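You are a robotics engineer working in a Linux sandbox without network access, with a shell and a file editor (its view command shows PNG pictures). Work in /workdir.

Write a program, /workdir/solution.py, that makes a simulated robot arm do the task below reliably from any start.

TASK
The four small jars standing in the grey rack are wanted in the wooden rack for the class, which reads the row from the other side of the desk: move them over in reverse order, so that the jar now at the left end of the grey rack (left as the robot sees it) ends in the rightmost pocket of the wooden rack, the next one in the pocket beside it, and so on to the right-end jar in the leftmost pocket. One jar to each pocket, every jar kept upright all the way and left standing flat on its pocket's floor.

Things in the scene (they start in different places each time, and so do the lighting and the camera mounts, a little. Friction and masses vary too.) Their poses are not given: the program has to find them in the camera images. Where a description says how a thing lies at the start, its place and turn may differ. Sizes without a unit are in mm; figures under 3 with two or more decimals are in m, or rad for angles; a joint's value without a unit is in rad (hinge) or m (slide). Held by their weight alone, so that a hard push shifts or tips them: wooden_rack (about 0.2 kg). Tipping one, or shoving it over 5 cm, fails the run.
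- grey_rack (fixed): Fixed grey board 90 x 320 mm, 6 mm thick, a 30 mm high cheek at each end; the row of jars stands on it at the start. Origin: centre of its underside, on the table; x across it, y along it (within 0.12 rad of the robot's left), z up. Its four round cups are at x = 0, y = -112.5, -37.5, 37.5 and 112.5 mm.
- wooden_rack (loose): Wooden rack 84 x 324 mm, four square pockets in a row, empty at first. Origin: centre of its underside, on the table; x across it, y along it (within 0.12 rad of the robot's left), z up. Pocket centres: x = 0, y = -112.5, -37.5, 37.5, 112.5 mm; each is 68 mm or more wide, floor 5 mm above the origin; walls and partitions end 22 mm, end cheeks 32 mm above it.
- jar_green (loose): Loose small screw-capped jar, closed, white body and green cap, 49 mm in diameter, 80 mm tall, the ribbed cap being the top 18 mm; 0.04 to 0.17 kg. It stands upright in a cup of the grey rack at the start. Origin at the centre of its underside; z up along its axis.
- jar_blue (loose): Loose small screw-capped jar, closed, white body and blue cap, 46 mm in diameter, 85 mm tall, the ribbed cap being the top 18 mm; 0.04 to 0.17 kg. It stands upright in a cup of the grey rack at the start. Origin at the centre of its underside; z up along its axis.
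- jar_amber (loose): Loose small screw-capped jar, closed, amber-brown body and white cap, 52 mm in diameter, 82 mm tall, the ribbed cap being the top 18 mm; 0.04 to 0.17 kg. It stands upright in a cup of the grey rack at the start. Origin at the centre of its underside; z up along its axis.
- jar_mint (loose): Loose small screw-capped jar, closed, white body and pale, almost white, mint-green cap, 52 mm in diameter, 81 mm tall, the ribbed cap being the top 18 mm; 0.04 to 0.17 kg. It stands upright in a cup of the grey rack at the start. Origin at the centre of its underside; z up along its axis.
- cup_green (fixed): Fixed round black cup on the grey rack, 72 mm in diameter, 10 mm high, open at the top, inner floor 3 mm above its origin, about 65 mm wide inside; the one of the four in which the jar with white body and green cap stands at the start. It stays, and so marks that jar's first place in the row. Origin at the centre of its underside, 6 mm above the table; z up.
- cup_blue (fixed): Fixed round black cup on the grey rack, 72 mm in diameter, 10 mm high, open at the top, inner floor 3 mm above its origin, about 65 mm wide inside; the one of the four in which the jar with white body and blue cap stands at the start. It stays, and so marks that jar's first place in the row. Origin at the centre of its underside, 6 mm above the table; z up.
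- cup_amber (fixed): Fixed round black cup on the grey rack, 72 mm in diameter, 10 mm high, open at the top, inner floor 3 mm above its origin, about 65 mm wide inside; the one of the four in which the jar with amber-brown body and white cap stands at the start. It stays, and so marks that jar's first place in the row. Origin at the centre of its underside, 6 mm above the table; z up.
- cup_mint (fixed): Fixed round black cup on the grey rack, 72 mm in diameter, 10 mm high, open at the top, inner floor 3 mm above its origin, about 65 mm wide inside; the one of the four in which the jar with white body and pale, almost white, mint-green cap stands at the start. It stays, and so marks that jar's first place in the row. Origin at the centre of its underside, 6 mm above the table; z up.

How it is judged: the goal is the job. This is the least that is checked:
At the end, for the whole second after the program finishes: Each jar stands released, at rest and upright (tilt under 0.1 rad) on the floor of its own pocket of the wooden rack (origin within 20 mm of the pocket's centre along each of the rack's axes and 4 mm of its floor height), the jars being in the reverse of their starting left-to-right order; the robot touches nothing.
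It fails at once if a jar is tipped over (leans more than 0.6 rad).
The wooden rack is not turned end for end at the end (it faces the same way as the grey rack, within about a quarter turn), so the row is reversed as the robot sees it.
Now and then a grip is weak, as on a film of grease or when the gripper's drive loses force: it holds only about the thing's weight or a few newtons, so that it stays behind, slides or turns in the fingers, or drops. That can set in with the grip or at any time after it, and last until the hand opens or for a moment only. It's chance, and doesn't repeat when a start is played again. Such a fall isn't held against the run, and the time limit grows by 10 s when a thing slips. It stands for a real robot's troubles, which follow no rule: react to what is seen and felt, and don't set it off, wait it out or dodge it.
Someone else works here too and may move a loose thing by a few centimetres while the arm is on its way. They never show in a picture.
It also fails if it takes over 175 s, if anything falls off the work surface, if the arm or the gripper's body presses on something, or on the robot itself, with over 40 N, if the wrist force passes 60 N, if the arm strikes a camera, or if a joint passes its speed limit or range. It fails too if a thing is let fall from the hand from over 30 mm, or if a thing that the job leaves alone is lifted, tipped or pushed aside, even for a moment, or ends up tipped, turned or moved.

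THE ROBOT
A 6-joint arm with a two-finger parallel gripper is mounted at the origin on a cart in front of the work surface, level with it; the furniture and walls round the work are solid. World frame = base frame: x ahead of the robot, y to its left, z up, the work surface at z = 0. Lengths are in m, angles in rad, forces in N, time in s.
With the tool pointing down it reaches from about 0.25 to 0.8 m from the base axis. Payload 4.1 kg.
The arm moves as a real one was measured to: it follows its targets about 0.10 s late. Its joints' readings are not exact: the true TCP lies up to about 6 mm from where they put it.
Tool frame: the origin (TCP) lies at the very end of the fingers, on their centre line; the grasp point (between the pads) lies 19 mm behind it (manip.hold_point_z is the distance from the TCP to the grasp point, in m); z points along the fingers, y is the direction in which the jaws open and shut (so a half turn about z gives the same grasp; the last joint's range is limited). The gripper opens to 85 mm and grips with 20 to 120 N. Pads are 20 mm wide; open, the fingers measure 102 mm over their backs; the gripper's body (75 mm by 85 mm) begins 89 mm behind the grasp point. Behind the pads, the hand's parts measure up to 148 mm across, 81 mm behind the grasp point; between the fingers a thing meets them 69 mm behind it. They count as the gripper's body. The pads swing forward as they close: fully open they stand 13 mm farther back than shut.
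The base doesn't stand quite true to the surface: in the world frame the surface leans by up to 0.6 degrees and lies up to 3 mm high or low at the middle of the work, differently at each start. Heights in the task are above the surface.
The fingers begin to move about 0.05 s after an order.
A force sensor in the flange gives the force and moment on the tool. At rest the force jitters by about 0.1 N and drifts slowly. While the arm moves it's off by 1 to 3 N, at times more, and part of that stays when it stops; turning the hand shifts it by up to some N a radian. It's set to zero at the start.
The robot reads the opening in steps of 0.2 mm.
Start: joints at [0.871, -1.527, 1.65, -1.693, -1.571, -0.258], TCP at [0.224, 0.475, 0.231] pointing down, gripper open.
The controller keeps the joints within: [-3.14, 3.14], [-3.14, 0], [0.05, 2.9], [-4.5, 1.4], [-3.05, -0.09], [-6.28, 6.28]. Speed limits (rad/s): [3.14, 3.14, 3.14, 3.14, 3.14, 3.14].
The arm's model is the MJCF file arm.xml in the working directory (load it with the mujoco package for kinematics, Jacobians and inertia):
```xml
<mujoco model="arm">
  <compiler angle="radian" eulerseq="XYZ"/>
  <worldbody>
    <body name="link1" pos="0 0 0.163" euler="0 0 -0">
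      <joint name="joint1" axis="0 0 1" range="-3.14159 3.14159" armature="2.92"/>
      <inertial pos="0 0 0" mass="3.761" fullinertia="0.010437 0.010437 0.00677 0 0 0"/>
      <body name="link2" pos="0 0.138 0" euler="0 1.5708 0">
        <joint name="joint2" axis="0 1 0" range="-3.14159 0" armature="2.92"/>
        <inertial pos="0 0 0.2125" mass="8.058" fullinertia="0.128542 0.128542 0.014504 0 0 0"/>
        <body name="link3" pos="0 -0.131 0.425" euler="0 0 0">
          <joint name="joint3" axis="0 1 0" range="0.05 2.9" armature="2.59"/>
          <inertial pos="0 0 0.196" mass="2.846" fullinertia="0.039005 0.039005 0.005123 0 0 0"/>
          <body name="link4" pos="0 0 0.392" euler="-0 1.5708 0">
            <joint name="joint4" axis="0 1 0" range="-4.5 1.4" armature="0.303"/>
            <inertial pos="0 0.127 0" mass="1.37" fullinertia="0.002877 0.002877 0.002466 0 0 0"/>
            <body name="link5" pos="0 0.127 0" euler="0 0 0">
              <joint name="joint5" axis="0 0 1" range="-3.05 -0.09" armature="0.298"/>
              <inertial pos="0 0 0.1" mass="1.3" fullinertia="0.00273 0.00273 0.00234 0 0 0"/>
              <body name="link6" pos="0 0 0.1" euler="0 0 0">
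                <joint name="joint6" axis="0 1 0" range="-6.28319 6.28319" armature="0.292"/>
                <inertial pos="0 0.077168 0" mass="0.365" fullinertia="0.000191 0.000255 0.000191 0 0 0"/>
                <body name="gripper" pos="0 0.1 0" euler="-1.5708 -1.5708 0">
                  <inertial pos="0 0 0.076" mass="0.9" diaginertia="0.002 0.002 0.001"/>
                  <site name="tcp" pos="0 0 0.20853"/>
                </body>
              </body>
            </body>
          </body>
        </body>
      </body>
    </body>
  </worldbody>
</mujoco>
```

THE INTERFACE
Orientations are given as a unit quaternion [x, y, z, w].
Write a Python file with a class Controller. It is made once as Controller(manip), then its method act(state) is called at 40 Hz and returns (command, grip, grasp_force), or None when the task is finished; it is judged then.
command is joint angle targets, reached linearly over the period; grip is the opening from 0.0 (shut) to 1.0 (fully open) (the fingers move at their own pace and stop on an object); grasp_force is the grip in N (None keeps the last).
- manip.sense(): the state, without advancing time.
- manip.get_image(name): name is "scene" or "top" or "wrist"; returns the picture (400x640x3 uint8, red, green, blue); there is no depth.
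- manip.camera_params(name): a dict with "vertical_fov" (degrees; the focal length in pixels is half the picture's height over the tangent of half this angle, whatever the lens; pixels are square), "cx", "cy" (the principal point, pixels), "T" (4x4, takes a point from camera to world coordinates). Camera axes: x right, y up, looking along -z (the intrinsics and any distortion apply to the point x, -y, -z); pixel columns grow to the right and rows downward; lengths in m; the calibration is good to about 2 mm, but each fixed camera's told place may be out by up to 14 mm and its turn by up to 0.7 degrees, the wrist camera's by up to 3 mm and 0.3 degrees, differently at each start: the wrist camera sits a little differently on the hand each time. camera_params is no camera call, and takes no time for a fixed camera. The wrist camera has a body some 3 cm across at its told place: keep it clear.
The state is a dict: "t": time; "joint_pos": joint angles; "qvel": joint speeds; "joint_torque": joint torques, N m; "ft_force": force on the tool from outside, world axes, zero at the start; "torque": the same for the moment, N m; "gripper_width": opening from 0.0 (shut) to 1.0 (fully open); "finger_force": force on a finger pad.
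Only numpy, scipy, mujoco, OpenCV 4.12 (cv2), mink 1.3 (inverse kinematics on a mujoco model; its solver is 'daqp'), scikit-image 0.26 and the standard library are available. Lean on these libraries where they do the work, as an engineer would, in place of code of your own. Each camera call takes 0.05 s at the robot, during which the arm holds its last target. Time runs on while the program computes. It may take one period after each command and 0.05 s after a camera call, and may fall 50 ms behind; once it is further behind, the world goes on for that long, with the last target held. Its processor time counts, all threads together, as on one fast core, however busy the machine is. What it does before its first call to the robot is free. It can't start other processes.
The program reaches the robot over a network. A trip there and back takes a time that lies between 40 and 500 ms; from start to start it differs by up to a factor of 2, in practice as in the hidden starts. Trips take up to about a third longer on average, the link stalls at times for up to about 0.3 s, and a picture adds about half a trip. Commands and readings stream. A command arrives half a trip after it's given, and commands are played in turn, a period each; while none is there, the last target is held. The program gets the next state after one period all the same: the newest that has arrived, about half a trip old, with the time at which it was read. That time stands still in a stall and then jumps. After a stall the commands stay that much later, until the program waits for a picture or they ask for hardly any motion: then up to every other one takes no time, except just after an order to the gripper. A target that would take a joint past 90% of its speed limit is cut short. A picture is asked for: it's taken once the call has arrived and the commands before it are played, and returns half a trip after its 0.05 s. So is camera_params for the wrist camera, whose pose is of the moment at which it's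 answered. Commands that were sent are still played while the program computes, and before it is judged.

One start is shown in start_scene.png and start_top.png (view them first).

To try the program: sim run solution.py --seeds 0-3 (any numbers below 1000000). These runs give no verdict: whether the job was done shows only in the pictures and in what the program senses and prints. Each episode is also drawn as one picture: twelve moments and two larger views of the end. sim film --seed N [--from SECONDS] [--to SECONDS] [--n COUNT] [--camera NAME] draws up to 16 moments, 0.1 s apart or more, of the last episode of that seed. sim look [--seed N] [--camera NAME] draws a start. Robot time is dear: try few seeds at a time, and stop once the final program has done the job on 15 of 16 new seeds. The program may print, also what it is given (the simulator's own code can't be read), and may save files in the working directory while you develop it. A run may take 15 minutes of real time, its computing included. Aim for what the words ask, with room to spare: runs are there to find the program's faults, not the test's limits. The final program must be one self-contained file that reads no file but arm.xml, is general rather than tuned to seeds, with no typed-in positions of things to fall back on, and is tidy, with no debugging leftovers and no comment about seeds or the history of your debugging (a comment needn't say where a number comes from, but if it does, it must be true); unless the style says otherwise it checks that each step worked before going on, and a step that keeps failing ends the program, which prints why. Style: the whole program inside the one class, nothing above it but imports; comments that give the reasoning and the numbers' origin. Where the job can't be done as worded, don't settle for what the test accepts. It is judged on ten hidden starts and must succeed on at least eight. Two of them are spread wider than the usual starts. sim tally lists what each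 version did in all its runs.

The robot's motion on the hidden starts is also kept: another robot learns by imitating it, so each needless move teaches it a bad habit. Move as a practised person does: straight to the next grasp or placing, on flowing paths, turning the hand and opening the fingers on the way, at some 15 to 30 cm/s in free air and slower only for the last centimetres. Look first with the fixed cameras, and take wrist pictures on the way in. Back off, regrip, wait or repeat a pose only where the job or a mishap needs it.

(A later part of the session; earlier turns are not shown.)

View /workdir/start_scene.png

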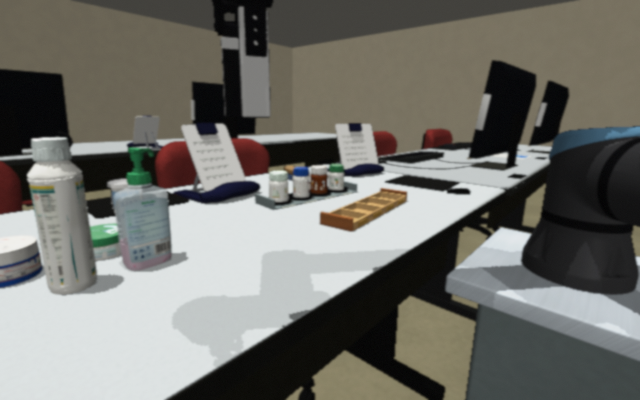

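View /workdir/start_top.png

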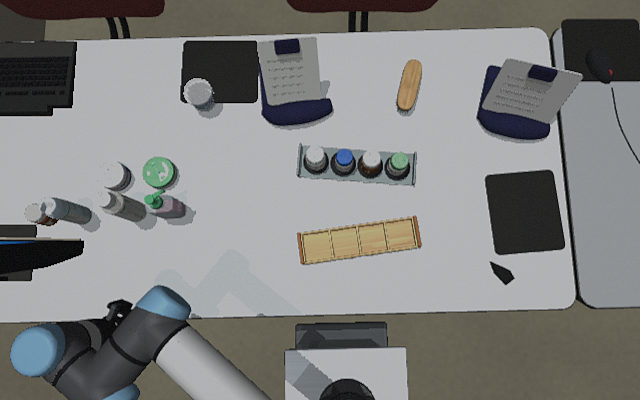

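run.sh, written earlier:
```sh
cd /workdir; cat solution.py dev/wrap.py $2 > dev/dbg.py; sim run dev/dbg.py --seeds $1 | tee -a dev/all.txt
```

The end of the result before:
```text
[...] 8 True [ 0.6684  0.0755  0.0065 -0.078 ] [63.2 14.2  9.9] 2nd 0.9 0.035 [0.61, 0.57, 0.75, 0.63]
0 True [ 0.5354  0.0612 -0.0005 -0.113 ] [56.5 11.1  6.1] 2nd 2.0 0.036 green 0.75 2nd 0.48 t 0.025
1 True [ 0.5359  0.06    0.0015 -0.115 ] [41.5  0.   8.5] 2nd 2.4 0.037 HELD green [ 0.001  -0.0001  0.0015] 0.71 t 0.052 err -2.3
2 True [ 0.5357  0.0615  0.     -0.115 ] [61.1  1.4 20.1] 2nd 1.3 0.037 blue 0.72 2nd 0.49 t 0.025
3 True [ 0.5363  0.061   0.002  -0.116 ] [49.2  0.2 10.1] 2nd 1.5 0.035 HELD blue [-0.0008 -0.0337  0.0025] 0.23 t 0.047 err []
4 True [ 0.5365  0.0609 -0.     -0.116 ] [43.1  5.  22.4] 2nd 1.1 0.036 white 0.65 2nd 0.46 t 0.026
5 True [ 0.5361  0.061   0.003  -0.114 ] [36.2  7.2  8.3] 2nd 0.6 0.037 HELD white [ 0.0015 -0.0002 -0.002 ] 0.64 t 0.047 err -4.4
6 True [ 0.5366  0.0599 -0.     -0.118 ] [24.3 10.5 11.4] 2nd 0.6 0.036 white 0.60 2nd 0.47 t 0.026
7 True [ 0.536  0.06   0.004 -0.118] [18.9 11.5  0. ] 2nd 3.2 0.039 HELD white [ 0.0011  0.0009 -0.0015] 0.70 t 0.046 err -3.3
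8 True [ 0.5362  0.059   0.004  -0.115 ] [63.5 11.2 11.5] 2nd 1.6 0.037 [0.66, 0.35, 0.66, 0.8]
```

```bash
cd /workdir; python - <<'E'
s=open('solution.py').read()
def between(a,b,new):
    global s
    i=s.index(a); j=s.index(b,i); s=s[:i]+new+s[j:]
def rep(a,b):
    global s
    assert s.count(a)==1,a; s=s.replace(a,b)
between('    def _transfer','    def _approach','''    def _transfer(self, jar):
        """Bring one jar to its pocket; after a mishap, take it up again from wherever it stands."""
        for attempt in range(self.TRIES):
            if attempt == 0 or jar.lost:
                expected_there = self._in_pocket(jar)
                yield from self._approach(jar)
                if expected_there and self._in_pocket(jar):  # as when it slid straight down into it
                    jar.placed = True
                    return
            if (yield from self._grasp(jar)) and (yield from self._carry(jar)) and (yield from self._place(jar)):
                return
        raise RuntimeError(f"{jar.name} could not be moved in {self.TRIES} tries")

''')
between('    def _grasp(self','    def _find_wood_again','''    def _grasp(self, jar):
        """Go down round the jar and close. True if the opening fits the jar and the grip is firm."""
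        grasp = jar.base + (jar.height - self.GRIP_DEPTH) * self.UP
        yield from self._descend(grasp, self._grasp_turn(jar), 0.18)
        self.grip = 0.0
        if (yield from self._wait(lambda: self._opening() < 2 * jar.radius + 0.002)):
            deadline = self.state["t"] + 0.25  # the force builds up within about 0.1 s
            yield from self._wait(lambda: self._firm() or self.state["t"] > deadline)
            if self._firm() and not self._empty():
                return True
            jar.lost = self._empty()
        else:
            jar.lost = True
        print(f"No firm grip on {jar.name}; trying again.")
        yield from self._release(jar)
        return False

    def _carry(self, jar):
        """Lift the jar and bring it over its pocket. False if it has to be grasped anew."""
        start, rot = self.pos, self.rot
        goal = self._on(self.wood, [0, jar.pocket, self.CARRY + jar.height - self.GRIP_DEPTH])

        def trouble():
            # Once it has left its place, the nearest safe spot for a weakly held jar is its pocket.
            return self._empty() or (not self._firm() and np.linalg.norm((self.pos - start)[:2]) < 0.003)

        if not (yield from self._move(self._carry_path(jar, goal), self._down(self.wood[3]), until=trouble)):
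            return True
        if not self._empty():
            print(f"The grip on {jar.name} is weak; setting it back to grip anew.")
            view = yield from self._look()
            if not self._empty():
                height = max(start[2], jar.base[2] - self._fit_held(view, jar)[2])
                yield from self._lower(np.array([*start[:2], height]), rot, 0.005)
        if self._empty():
            self._note_drop(jar)
        else:
            yield from self._release(jar)
        return False

    def _place(self, jar):
        """Look at rack and jar, set the jar on the pocket's floor and let go. False if it dropped."""
        hover = self.pos[2]
        for _ in range(self.TRIES):
            view = yield from self._look()
            seen = self._track_wood(view)
            if self._empty():
                break
            if not seen:
                yield from self._find_wood_again(jar)
                continue
            spot, rot = self._on(self.wood, [0, jar.pocket, self.POCKET_FLOOR]), self._down(self.wood[3])
            if np.linalg.norm((spot - self.pos)[:2]) > 0.012:
                # The rack has been moved and may be moving still: follow it and look again.
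                yield from self._move([[*spot[:2], hover]], rot)
                continue
            goal = spot - self._fit_held(view, jar)
            # Seen heights are good to about 2 mm, and better once a floor has been felt.
            bias, margin = (np.mean(self.floor_errors), 0.0015) if self.floor_errors else (0.0, 0.0025)
            felt = yield from self._lower(goal + bias * self.UP, rot, margin)
            if self._empty():
                break
            if felt is not None and felt > goal[2] + 0.010:  # the walls stand 17 mm over the floor
                print(f"{jar.name} met a wall; looking again.")
                yield from self._move([[*self.pos[:2], hover]])
                continue
            if felt is not None and abs(felt - goal[2]) < 0.005:
                self.floor_errors.append(felt - goal[2])
            yield from self._release(jar)
            jar.base, jar.placed = spot, True
            return True
        else:
            raise RuntimeError(f"{jar.name} does not go into its pocket")
        self._note_drop(jar)
        return False

''')
between('    def _lower','    def _inspect','''    def _lower(self, goal, rot, margin):
        """Go down to `margin` above the goal, then feel for the floor. Returns the height felt, if any."""
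        rest = self.state["ft_force"][2]
        near = goal + margin * self.UP
        if self.pos[2] > near[2]:
            yield from self._descend(near, rot, 0.12)
        for _ in range(round(6.0 / self.PERIOD)):
            reached = self._tool(self.state["joint_pos"])[2, 3]
            # The sensor is off by up to 3 N in motion, and at times by more in fast motion.
            if self.state["ft_force"][2] - rest > (4.0 if reached < near[2] + 0.002 else 8.0):
                self._command(np.array([*self.pos[:2], min(reached + 0.0003, self.pos[2] + 0.005)]), self.rot)
                return reached
            # A weakly held jar slides in the fingers rather than let the floor be felt.
            if self._empty() or reached < goal[2] - (0.007 if self._firm() else 0.0):
                break
            z = max(self.pos[2] - 0.005 * self.PERIOD, min(reached, near[2]) - self.LEAD)
            self._command(np.array([*self.pos[:2], min(z, self.pos[2])]), self.rot)
            yield
        return None

    def _release(self, jar):
        self.grip = 1.0
        if not (yield from self._wait(lambda: self._opening() > 2 * jar.radius + 0.003)):
            raise RuntimeError("the gripper does not open")

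    def _note_drop(self, jar):
        print(f"{jar.name} slipped out of the fingers; looking for it.")
        jar.lost = True
        if np.linalg.norm((self.last_held - jar.base)[:2]) > 0.01:
            # Desk, pocket or cup: all three floors lie within 5 mm of this height.
            jar.base = np.array([*self.last_held[:2], self.wood[2] + 0.004])

''')
between('    def _gripping','    def _wait','''    def _firm(self):
        return self.state["finger_force"] > 0.5 * self.GRIP_FORCE

''')
rep('''            yield
            if done():
                return True
''','''            if done():
                return True
            yield
''')
rep('''    def _curve(''','''    def _descend(self, goal, rot, speed):
        """Line up within the first third of the way down, then go straight."""
        above = np.array([*goal[:2], 0.9 * self.pos[2] + 0.1 * goal[2]])
        yield from self._move([above, 0.6 * above + 0.4 * goal, goal], rot, speed)

    def _curve(''')
s=s.replace('jar.dropped','jar.lost').replace('dropped=False','lost=False')
rep('state["finger_force"] > 1.0 and not self._empty()','self.grip == 0.0 and not self._empty()')
rep('''        # A wall's outline is its foot if the camera sees its outer face, else its rounded top.
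''','''        # A wall's outline is its foot if the camera sees its outer face, else its rounded top.
        # The width sets the height seen; 85 mm rather than 84 makes that agree with the height felt.
''')
rep('[[0.042 * s, y,','[[0.0425 * s, y,')
rep('''            rack = racks[sum(part(view, racks) for part in parts).argmax()]
''','''            # The small penalty keeps the height as it is when only one side shows.
            rack = racks[(sum(part(view, racks) for part in parts) - 50 * abs(shifts[:, 2])).argmax()]
''')
open('solution.py','w').write(s)
E
cat >> dev/wrap.py <<'E'
    def _fit_jar(s,v,j,r):
        b,sc=super()._fit_jar(v,j,r); print('%.1f %s d%s s%.2f'%(s.state['t'],j.name[4:12],((b-j.base)[:2]*1000).round(0),sc),end=' | ' if r<.02 or 1 else '\n'); return b,sc
    def _track_wood(s,v):
        w=s.wood.copy(); ok=super()._track_wood(v); print('wood',((s.wood-w)*1000).round(0) if ok else '-',end=' | '); return ok
    def _fit_held(s,v,j):
        h=super()._fit_held(v,j); print('held',((h+(j.height-.038)*s.UP)*1000).round(1),end=' | '); return h
    def _lower(s,g,r,m):
        t=s.state['t']; f=yield from super()._lower(g,r,m); print('felt',f and round((f-g[2])*1000,1),'in %.1f'%(s.state['t']-t),'ff %.0f'%s.state['finger_force']); return f
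    def _carry_path(s,j,g):
        p=super()._carry_path(j,g)
        if p[1][2]>g[2]+.05: print('OVER',end=' ')
        return p
E
bash dev/run.sh 6-9
```

```text
seed 6: ran (33.99 s, 0.77 s of it while the program computed)
  peaks (forces smoothed over 0.04 s; joint_speed as a share of its limit): {'wrist_N': 13.15, 'joint_speed': 0.31}
  printed:
    dev/log_323641.pkl
    3.7 1 (white d[0. 3.] s0.64 | wood [ 3. -0.  2.  0.] | wood [-1.  1.  4. -5.] | held [1.1 1.5 5.5] | felt 0.2 in 1.6 ff 21
    wood [-1.  0. -3.  3.] | 10.7 2 (white d[0. 1.] s0.61 | wood [ 1. -1.  2. -2.] | held [1.5 0.4 3.5] | felt -1.4 in 1.7 ff 21
    wood [-0.  0. -2.  4.] | 17.6 3 (blue  d[-4. -1.] s0.71 | wood [ 1.  0.  3. -5.] | held [1. 1. 4.] | felt -1.4 in 1.7 ff 21
    wood [-0. -1. -3.  3.] | 25.3 4 (green d[-8.  2.] s0.64 | wood [ 1. -0.  2. -3.] | held [1.1 2.5 5.5] | felt 1.1 in 1.2 ff 21
    wood [-2. -1.  1.  3.] | 32.5 1 (white d[ 1. -2.] s0.55 | 32.5 2 (white d[ 0. -1.] s0.61 | 32.5 3 (blue  d[2. 1.] s0.81 | 32.5 4 (green d[ 3. -1.] s0.68 | Done: the four jars stand in the wooden rack in reverse order.
seed 7: ran (35.08 s, 0.72 s of it while the program computed)
  peaks (forces smoothed over 0.04 s; joint_speed as a share of its limit): {'wrist_N': 21.25, 'joint_speed': 0.28}
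  printed:
    dev/log_321989.pkl
    3.2 1 (white d[  0. -10.] s0.55 | wood [-5.  5.  2.  0.] | wood [ 3.  2.  0. -5.] | held [-0.3  4.   8.5] | felt 1.5 in 1.3 ff 22
    wood [-3. -2. -0.  2.] | 10.5 2 (green d[0. 8.] s0.62 | wood [2. 1. 0. 0.] | held [-0.6  1.   7.5] | felt 0.6 in 1.3 ff 22
    wood [-2. -1.  0.  7.] | 17.4 3 (white d[1. 2.] s0.57 | wood [ 3.  1.  1. -8.] | held [-0.6  1.5  4.5] | felt -1.9 in 1.7 ff 21
    wood [ 0. -1.  5.  3.] | 24.9 4 (blue  d[-1.  2.] s0.70 | wood [-1. -0. -4. -2.] | held [  1.6 -20.1  -0. ] | felt 19.8 in 0.9 ff 23
    jar 4 (blue cap) met a wall; looking again.
    wood [-1. 23. -1. -2.] | held [-0.4 -8.1 -3. ] | felt 7.8 in 0.9 ff 21
    wood - | 33.6 1 (white d[-1. -1.] s0.59 | 33.6 2 (green d[-1. -1.] s0.71 | 33.6 3 (white d[1. 3.] s0.60 | 33.6 4 (blue  d[  6. -14.] s0.41 | Done: the four jars stand in the wooden rack in reverse order.
seed 8: ran (38.25 s, 0.67 s of it while the program computed)
  peaks (forces smoothed over 0.04 s; joint_speed as a share of its limit): {'wrist_N': 16.27, 'joint_speed': 0.32}; upsets: ['wooden_rack was moved 16 mm at 6.1 s']
  printed:
    dev/log_313086.pkl
    3.2 1 (white d[-1.  3.] s0.68 | wood - | wood [10. 17.  2.  1.] | wood [-0.  1.  0.  2.] | held [-0.5 -0.5 -0.5] | felt -0.6 in 1.7 ff 21
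    wood [ -1.  -3.  -1. -12.] | 12.9 2 (white d[-5.  3.] s0.67 | wood [ 2.  2.  2. 12.] | held [-1.1 -2.4  0. ] | felt -0.2 in 1.5 ff 21
    wood [-0. -1. -2.  3.] | 20.5 3 (blue  d[-2.  2.] s0.73 | The grip on jar 3 (blue cap) is weak; setting it back to grip anew.
    held [ -0.4  -1.5 -19.5] | felt None in 1.3 ff 3
    wood [ 0.  1.  1. -5.] | held [-0.6 -1.5 -1.5] | felt -1.1 in 1.6 ff 21
    wood [-1. -2. -1.  7.] | 30.7 4 (green d[-5.  2.] s0.65 | wood [-0.  1.  0. -8.] | held [-0.5 -0.5  1.5] | felt 2.0 in 1.0 ff 23
    wood [-0.  0.  0.  2.] | 36.8 1 (white d[1. 1.] s0.44 | 36.8 2 (white d[ 2. -1.] s0.70 | 36.8 3 (blue  d[3. 2.] s0.82 | 36.8 4 (green d[-1.  2.] s0.71 | Done: the four jars stand in the wooden rack in reverse order.
seed 9: ran (45.78 s, 1.21 s of it while the program computed)
  peaks (forces smoothed over 0.04 s; joint_speed as a share of its limit): {'wrist_N': 38.79, 'joint_speed': 0.29}; upsets: ['wooden_rack was moved 22 mm at 6.2 s']
  printed:
    dev/log_321471.pkl
    3.1 1 (blue  d[-12.  -6.] s0.66 | wood - | wood [-22. -10.   0.  -3.] | wood [ 1.  0.  2. -3.] | held [  4.1 -21.8  -3.5] | felt 10.7 in 1.0 ff 24
    jar 1 (blue cap) met a wall; looking again.
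    wood [-1. 11.  0.  2.] | held [  2.6 -22.2  -6.4] | felt 4.8 in 0.9 ff 23
    wood - | 14.0 2 (white d[-0.  0.] s0.57 | wood [-1. -1. -1.  0.] | held [ 2.2 -2.3 -0.5] | felt -5.5 in 2.4 ff 21
    wood [-1. -2. -0. -6.] | 22.9 3 (white d[ 0. -3.] s0.55 | wood [1. 2. 0. 3.] | held [ 2.1 -1.3  0. ] | felt -2.5 in 1.9 ff 21
    wood [-2. -2. -2. -3.] | 30.2 4 (green d[3. 1.] s0.62 | wood [ 2. -1.  2.  5.] | held [ 1.5 -0.4  0. ] | felt -1.2 in 1.6 ff 22
    wood [1. 2. 0. 0.] | 37.1 1 (blue  d[ -1. -13.] s0.38 | 37.1 2 (white d[-1.  0.] s0.53 | 37.1 3 (white d[0. 2.] s0.73 | 37.1 4 (green d[ 1. -3.] s0.64 | wood [1. 1. 1. 0.] | 38.5 1 (blue  d[-2. 32.] s0.38 | wood [-1.  1.  0.  0.] | 39.6 1 (blue  d[-4. 33.] s0.45 | No firm grip on jar 1 (blue cap); trying again.
    wood [ 0. -1.  0.  0.] | 43.1 1 (blue  d[  5. -12.] s0.39 | wood [-0. -0.  0.  0.] | 44.2 1 (blue  d[  2. -12.] s0.40 | Stopped: jar 1 (blue cap) is not to be seen standing; it may have fallen over
seed 6 drawn, picture: /workdir/pics/film_11_6.png
seed 7 drawn, picture: /workdir/pics/film_11_7.png
seed 8 drawn, picture: /workdir/pics/film_11_8.png
seed 9 drawn, picture: /workdir/pics/film_11_9.png
4 run
```

```bash
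cd /workdir; python -c "
from dev.lg import *
A,_=load(321989);B,_=load(321471);D,_=load(323641)
z=lambda p:cv2.resize(p['rgb'][150:350,120:440],None,fx=2,fy=2,interpolation=cv2.INTER_CUBIC)
sheet([z(A[7]),z(A[8]),A[10]['rgb'],z(B[1]),z(B[3]),B[11]['rgb'],z(D[2]),z(D[6]),z(D[8])],name='dev/a.png')"
```

View /workdir/dev/a.png

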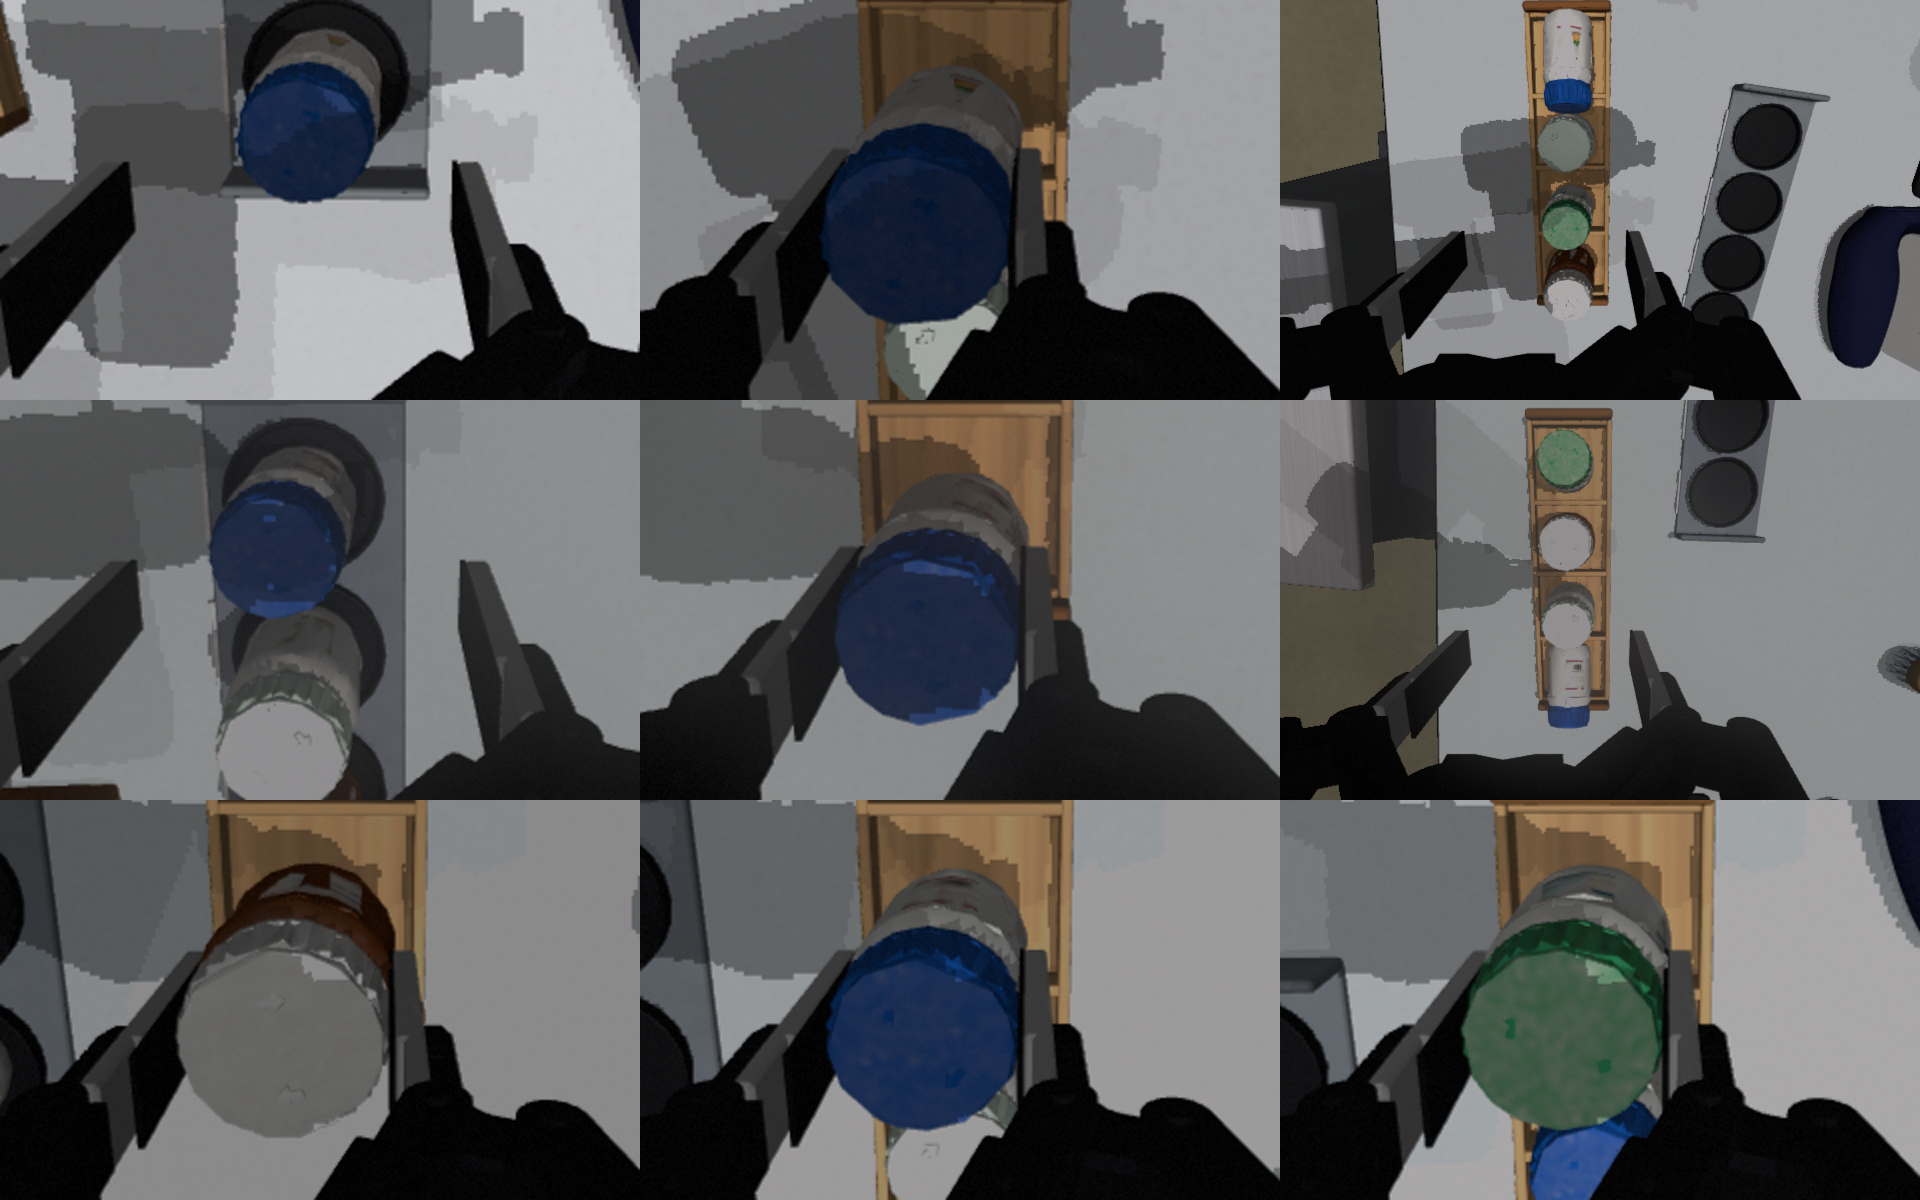

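```bash
cd /workdir; cat > dev/ed.py <<'E'
s=open('/workdir/solution.py').read()
def between(a,b,new):
    global s
    i=s.index(a); j=s.index(b,i); s=s[:i]+new+s[j:]
def rep(a,b):
    global s
    assert s.count(a)==1,a; s=s.replace(a,b)
def save(): open('/workdir/solution.py','w').write(s)
E
python - <<'E'
from dev.ed import *
rep("bases, tilt=np.eye(3)):","bases):")
rep("eye = (view.pose[:3, 3] - bases.mean(0)) @ tilt","eye = view.pose[:3, 3] - bases.mean(0)")
rep("out, axis = np.hstack([np.cos(angle), np.sin(angle), 0 * angle]) @ tilt.T, tilt[:, 2]","out = np.hstack([np.cos(angle), np.sin(angle), 0 * angle])")
rep("height * axis","height * self.UP")
rep("np.where(upward, axis, np.cross(axis, out))","np.where(upward, self.UP, np.cross(self.UP, out))")
rep('"""From the TCP to the held jar\'s underside (its lowest point, for the height)."""','"""From the TCP to the held jar\'s underside. Held above its middle, it may slide but hangs upright."""')
between("        base, score = self._best_outline(view, jar, base + fine)","    # -------","        return self._best_outline(view, jar, base + fine)[0] - self.pos\n\n")
rep("goal[2] + 0.010:","goal[2] + 0.008:")
save()
E
cat > dev/t3.py <<'E'
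from lg import *
import inspect,textwrap
src=textwrap.dedent(inspect.getsource(Controller._best_outline)).replace("jar.radius - 0.0005, 0.002","jar.radius - Q[0], 0.002").replace("jar.height - 0.018","jar.height - Q[1]").replace("(a, jar.radius, z, 1)","(a, jar.radius-Q[2], z, 1)").replace("jar.height - 0.001,","jar.height - Q[3],")
Q0=[.0005,.018,0,.001]; Q=list(Q0); exec(src); Controller._best_outline=_best_outline
cases=[]
for n,last in [(340523,8),(309925,8),(323641,8),(321989,8),(313086,10),(321471,10)]:
    P,T=load(n)
    for i,p in enumerate(P[:last+1]):
        if i==0 or (n,i) in[(309925,4),(321471,4)]: continue
        J=[SimpleNamespace(**j) for j in p['jars']]; held=p['st']['gripper_width']<.7
        k=np.argmin([np.linalg.norm((j.base-p['pos'])[:2]) for j in J])
        if held and abs(p['pos'][0]-p['wood'][0])<.06: k=np.argmin([abs(C._on(p['wood'],[0,j.pocket,0])[1]-p['pos'][1]) for j in J])
        cases.append((n,i,p,C._view(p['rgb'].astype(np.float32),p['pose'],p['lens']),J,J[k],held))
def ev(c):
    n,i,p,v,J,j,held=c; C.jars=J; C.pos,C.rot=p['pos'],p['rot']
    if held: h=C._fit_held(v,j); return C._best_outline(v,j,(h+C.pos)[None])[1],(h+(j.height-.038)*C.UP)*1000
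    b,s=C._fit_jar(v,j,.015); return s,(b-j.base)*1000
if __name__=='__main__':
  for r in (.023,.0245,.026):
    cs=[c for c in cases if c[5].radius==r]; Q[:]=Q0; a=[ev(c) for c in cs]
    for k,vals in [(0,[0,.0005,.001,.0015,.002,.003]),(1,[.015,.0165,.018,.0195]),(2,[0,.0005,.001,.002]),(3,[0,.001,.002,.003])]:
        R=[]
        for x in vals: Q[k]=x; R.append(np.mean([ev(c)[0] for c in cs]))
        Q[k]=vals[np.argmax(R)]; print(r,k,np.round(R,3))
    print(Q)
    for c,x in zip(cs,a): y=ev(c); print(c[0],c[1],c[6],'%.2f %.2f'%(x[0],y[0]),x[1].round(1),y[1].round(1))
  for n,t in [(313086,6.1),(321471,6.2)]:
    P,T=load(n); st=min((s for s,_,_ in T),key=lambda s:abs(s['t']-t)); print(st['t'],C._tool(st['joint_pos'])[:3,3],P[2]['wood'],P[2]['pos'],P[2]['st']['t'])
E
python dev/t3.py
```

```text
0.023 0 [0.673 0.674 0.663 0.645 0.625 0.592]
0.023 1 [0.671 0.676 0.674 0.663]
0.023 2 [0.676 0.664 0.666 0.657]
0.023 3 [0.673 0.676 0.674 0.663]
[0.0005, 0.0165, 0, 0.001]
340523 3 False 0.70 0.71 [-1.5 -0.5  0. ] [-1.5 -0.5  0. ]
340523 4 True 0.62 0.61 [ 0.4 -1.5  0. ] [ 0.4 -1.5  0. ]
309925 3 False 0.72 0.72 [ 3.5 -5.   0. ] [ 3.5 -5.   0. ]
323641 5 False 0.71 0.71 [-3.5 -0.5  0. ] [-3.5 -1.   0. ]
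323641 6 True 0.67 0.67 [1. 1. 4.] [1.  1.  3.5]
321989 7 False 0.70 0.72 [-1.5  2.   0. ] [-1.5  2.   0. ]
321989 8 True 0.64 0.65 [-0.2  2.   4. ] [-0.2  2.5  4.5]
313086 6 False 0.73 0.73 [-2.  2.  0.] [-2.  2.  0.]
313086 7 True 0.74 0.74 [ -0.4  -1.5 -19.5] [ -0.4  -1.5 -19.5]
313086 8 True 0.69 0.69 [-0.6 -1.5 -1.5] [-0.6 -1.5 -1.5]
321471 1 False 0.66 0.66 [-12.   -5.5   0. ] [-12.   -5.5   0. ]
321471 2 True 0.59 0.58 [ 1.6 -0.8 -1.5] [ 1.6 -0.8 -1.5]
321471 3 True 0.60 0.60 [2.  0.2 0.5] [2.  0.2 0.5]
0.0245 0 [0.645 0.65  0.642 0.627 0.613 0.577]
0.0245 1 [0.633 0.642 0.65  0.649]
0.0245 2 [0.65  0.638 0.631 0.628]
0.0245 3 [0.648 0.65  0.643 0.636]
[0.0005, 0.018, 0, 0.001]
340523 1 False 0.63 0.63 [13. -2.  0.] [13. -2.  0.]
340523 2 True 0.65 0.65 [0.5 0.5 2. ] [0.5 0.5 2. ]
309925 1 False 0.75 0.75 [3.  3.5 0. ] [3.  3.5 0. ]
309925 2 True 0.71 0.71 [ 1.  -0.1  1.5] [ 1.  -0.1  1.5]
323641 7 False 0.64 0.64 [-8.  2.  0.] [-8.  2.  0.]
323641 8 True 0.64 0.64 [1.1 2.5 5.5] [1.1 2.5 5.5]
321989 3 False 0.62 0.62 [0.  7.5 0. ] [0.  7.5 0. ]
321989 4 True 0.66 0.66 [-0.6  1.   7.5] [-0.6  1.   7.5]
313086 9 False 0.65 0.65 [-4.5  2.   0. ] [-4.5  2.   0. ]
313086 10 True 0.66 0.66 [-0.5 -0.5  1.5] [-0.5 -0.5  1.5]
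321471 9 False 0.62 0.62 [3.  0.5 0. ] [3.  0.5 0. ]
321471 10 True 0.58 0.58 [ 1.5 -0.4  0. ] [ 1.5 -0.4  0. ]
0.026 0 [0.602 0.609 0.606 0.598 0.582 0.551]
0.026 1 [0.6   0.606 0.609 0.609]
0.026 2 [0.609 0.6   0.594 0.591]
0.026 3 [0.602 0.609 0.612 0.611]
[0.0005, 0.0195, 0, 0.002]
340523 5 False 0.60 0.61 [-3.  0.  0.] [-3.5  0.   0. ]
340523 6 True 0.66 0.67 [0.5 0.5 1.5] [0.5 0.5 2.5]
340523 7 False 0.59 0.59 [-2.5 -4.   0. ] [-2.5 -4.   0. ]
340523 8 True 0.53 0.54 [ 0.5  0.5 -0.5] [0.5 0.5 1. ]
309925 5 False 0.65 0.64 [ 1. -1.  0.] [ 1.5 -1.5  0. ]
309925 6 True 0.64 0.65 [ 1.5 -0.2 -2. ] [ 1.5 -0.2 -0.5]
309925 7 False 0.60 0.62 [ 1.  -4.5  0. ] [ 1.  -4.5  0. ]
309925 8 True 0.70 0.70 [ 1.1  0.9 -1.5] [1.7 1.3 1. ]
323641 1 False 0.64 0.64 [0. 3. 0.] [0.  2.5 0. ]
323641 2 True 0.73 0.73 [1.1 1.5 5.5] [1.1 1.5 6.5]
323641 3 False 0.61 0.60 [0.  0.5 0. ] [0. 0. 0.]
323641 4 True 0.59 0.60 [1.5 0.4 3.5] [1.5 0.4 4.5]
321989 1 False 0.55 0.53 [ 0.5 -9.5  0. ] [ 0.5 -9.5  0. ]
321989 2 True 0.70 0.69 [-0.3  4.   8.5] [-0.3  4.   9.5]
321989 5 False 0.57 0.55 [1. 2. 0.] [1. 2. 0.]
321989 6 True 0.56 0.55 [-0.6  1.5  4.5] [-0.6  1.5  5.5]
313086 1 False 0.68 0.68 [-0.5  2.5  0. ] [-0.5  2.   0. ]
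313086 2 True 0.55 0.56 [-0.5 -0.5 -0.5] [-0.5 -0.5  0.5]
313086 3 True 0.57 0.57 [-0.5 -0.5 -0.5] [-0.5 -0.5  0.5]
313086 4 False 0.67 0.70 [-5.  3.  0.] [-5.5  2.5  0. ]
313086 5 True 0.64 0.64 [-1.1 -2.4  0. ] [-1.1 -2.4  0.5]
321471 5 False 0.57 0.57 [-0.5  0.   0. ] [-0.5  0.   0. ]
321471 6 True 0.52 0.53 [ 2.2 -2.3 -0.5] [ 2.2 -1.8  1.5]
321471 7 False 0.55 0.54 [ 0.  -2.5  0. ] [ 0.  -2.5  0. ]
321471 8 True 0.57 0.57 [ 2.1 -1.3  0. ] [ 2.1 -1.3  1. ]
6.0917 [0.5417 0.0193 0.1125] [ 0.5985 -0.1335  0.     -0.04  ] [ 0.594  -0.2459  0.1035] 7.425
6.1833 [0.4437 0.0342 0.1152] [ 0.413  -0.1115  0.      0.1   ] [ 0.4242 -0.2234  0.107 ] 7.4333
```

```bash
cd /workdir; python - <<'E'
from dev.ed import *
rep('''        scores = (edge / (edge + 0.2)).mean(1)
''','''        # Leave out what a neighbour hides: lines of sight that pass through it below lid height.
        centre = points.mean(0)
        rays = (view.pose[:3, 3] - centre) * (jar.height - height) / (eye[2] - height)
        sight = (centre + np.linspace(0.25, 1, 4)[:, None, None] * rays)[..., None, :2]
        shows = np.linalg.norm(sight - self._others(jar), axis=3).min((0, 2)) > 0.024
        scores = (edge / (edge + 0.2))[:, shows].mean(1)
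''')
rep('''    JAR_SEEN = 0.4      # least outline score that counts as a jar
''','''    # From just above, a standing jar's outline scores over 0.5 and a lying one's up to 0.45.
    STANDING = 0.48
''')
rep('''            if score > self.JAR_SEEN:
''','''            if score > self.STANDING - (0.0 if jar.lost else 0.1):  # an untouched jar needs less proof
''')
rep('''            jar.base, score = self._fit_jar(view, jar, 0.018)
            jar.placed = score > self.JAR_SEEN and self._in_pocket(jar)
''','''            jar.base, score = self._fit_jar(view, jar, 0.009)
            jar.placed = score > self.STANDING - 0.06 and self._in_pocket(jar)  # scores are lower from up here
            jar.lost = not jar.placed
''')
rep('''            # Seen heights are good to about 2 mm, and better once a floor has been felt.
            bias, margin = (np.mean(self.floor_errors), 0.0015) if self.floor_errors else (0.0, 0.0025)
            felt = yield from self._lower(goal + bias * self.UP, rot, margin)
''','''            # Seen heights are good to about 2 mm; part of the error repeats from jar to jar.
            felt = yield from self._lower(goal + np.mean(self.floor_errors) * self.UP, rot, 0.0025)
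''')
rep("self.floor_errors = []  #","self.floor_errors = [0.0]  #")
rep("self.aligned = False    #","self.aligned = False  #")
save()
E
cat > dev/t4.py <<'E'
from lg import *
for n,ii in [(340523,[9]),(309925,[9]),(323641,[9]),(321989,[10]),(313086,[11]),(321471,[11,12,13,14,15])]:
    P,T=load(n)
    for i in ii:
        p=P[i]; v=C._view(p['rgb'].astype(np.float32),p['pose'],p['lens']); C.jars=[SimpleNamespace(**j) for j in p['jars']]
        print(n,i,[round(float(C._fit_jar(v,j,.009 if i==ii[0] else .09)[1]),2) for j in (C.jars if i==ii[0] else C.jars[:1])])
E
python dev/t4.py
```

```text
340523 9 [0.66, 0.57, 0.75, 0.63]
309925 9 [0.66, 0.26, 0.66, 0.8]
323641 9 [0.6, 0.61, 0.81, 0.69]
321989 10 [0.61, 0.71, 0.6, 0.39]
313086 11 [0.49, 0.71, 0.82, 0.67]
321471 11 [0.4, 0.53, 0.73, 0.62]
321471 12 [0.39]
321471 13 [0.42]
321471 14 [0.39]
321471 15 [0.4]
```

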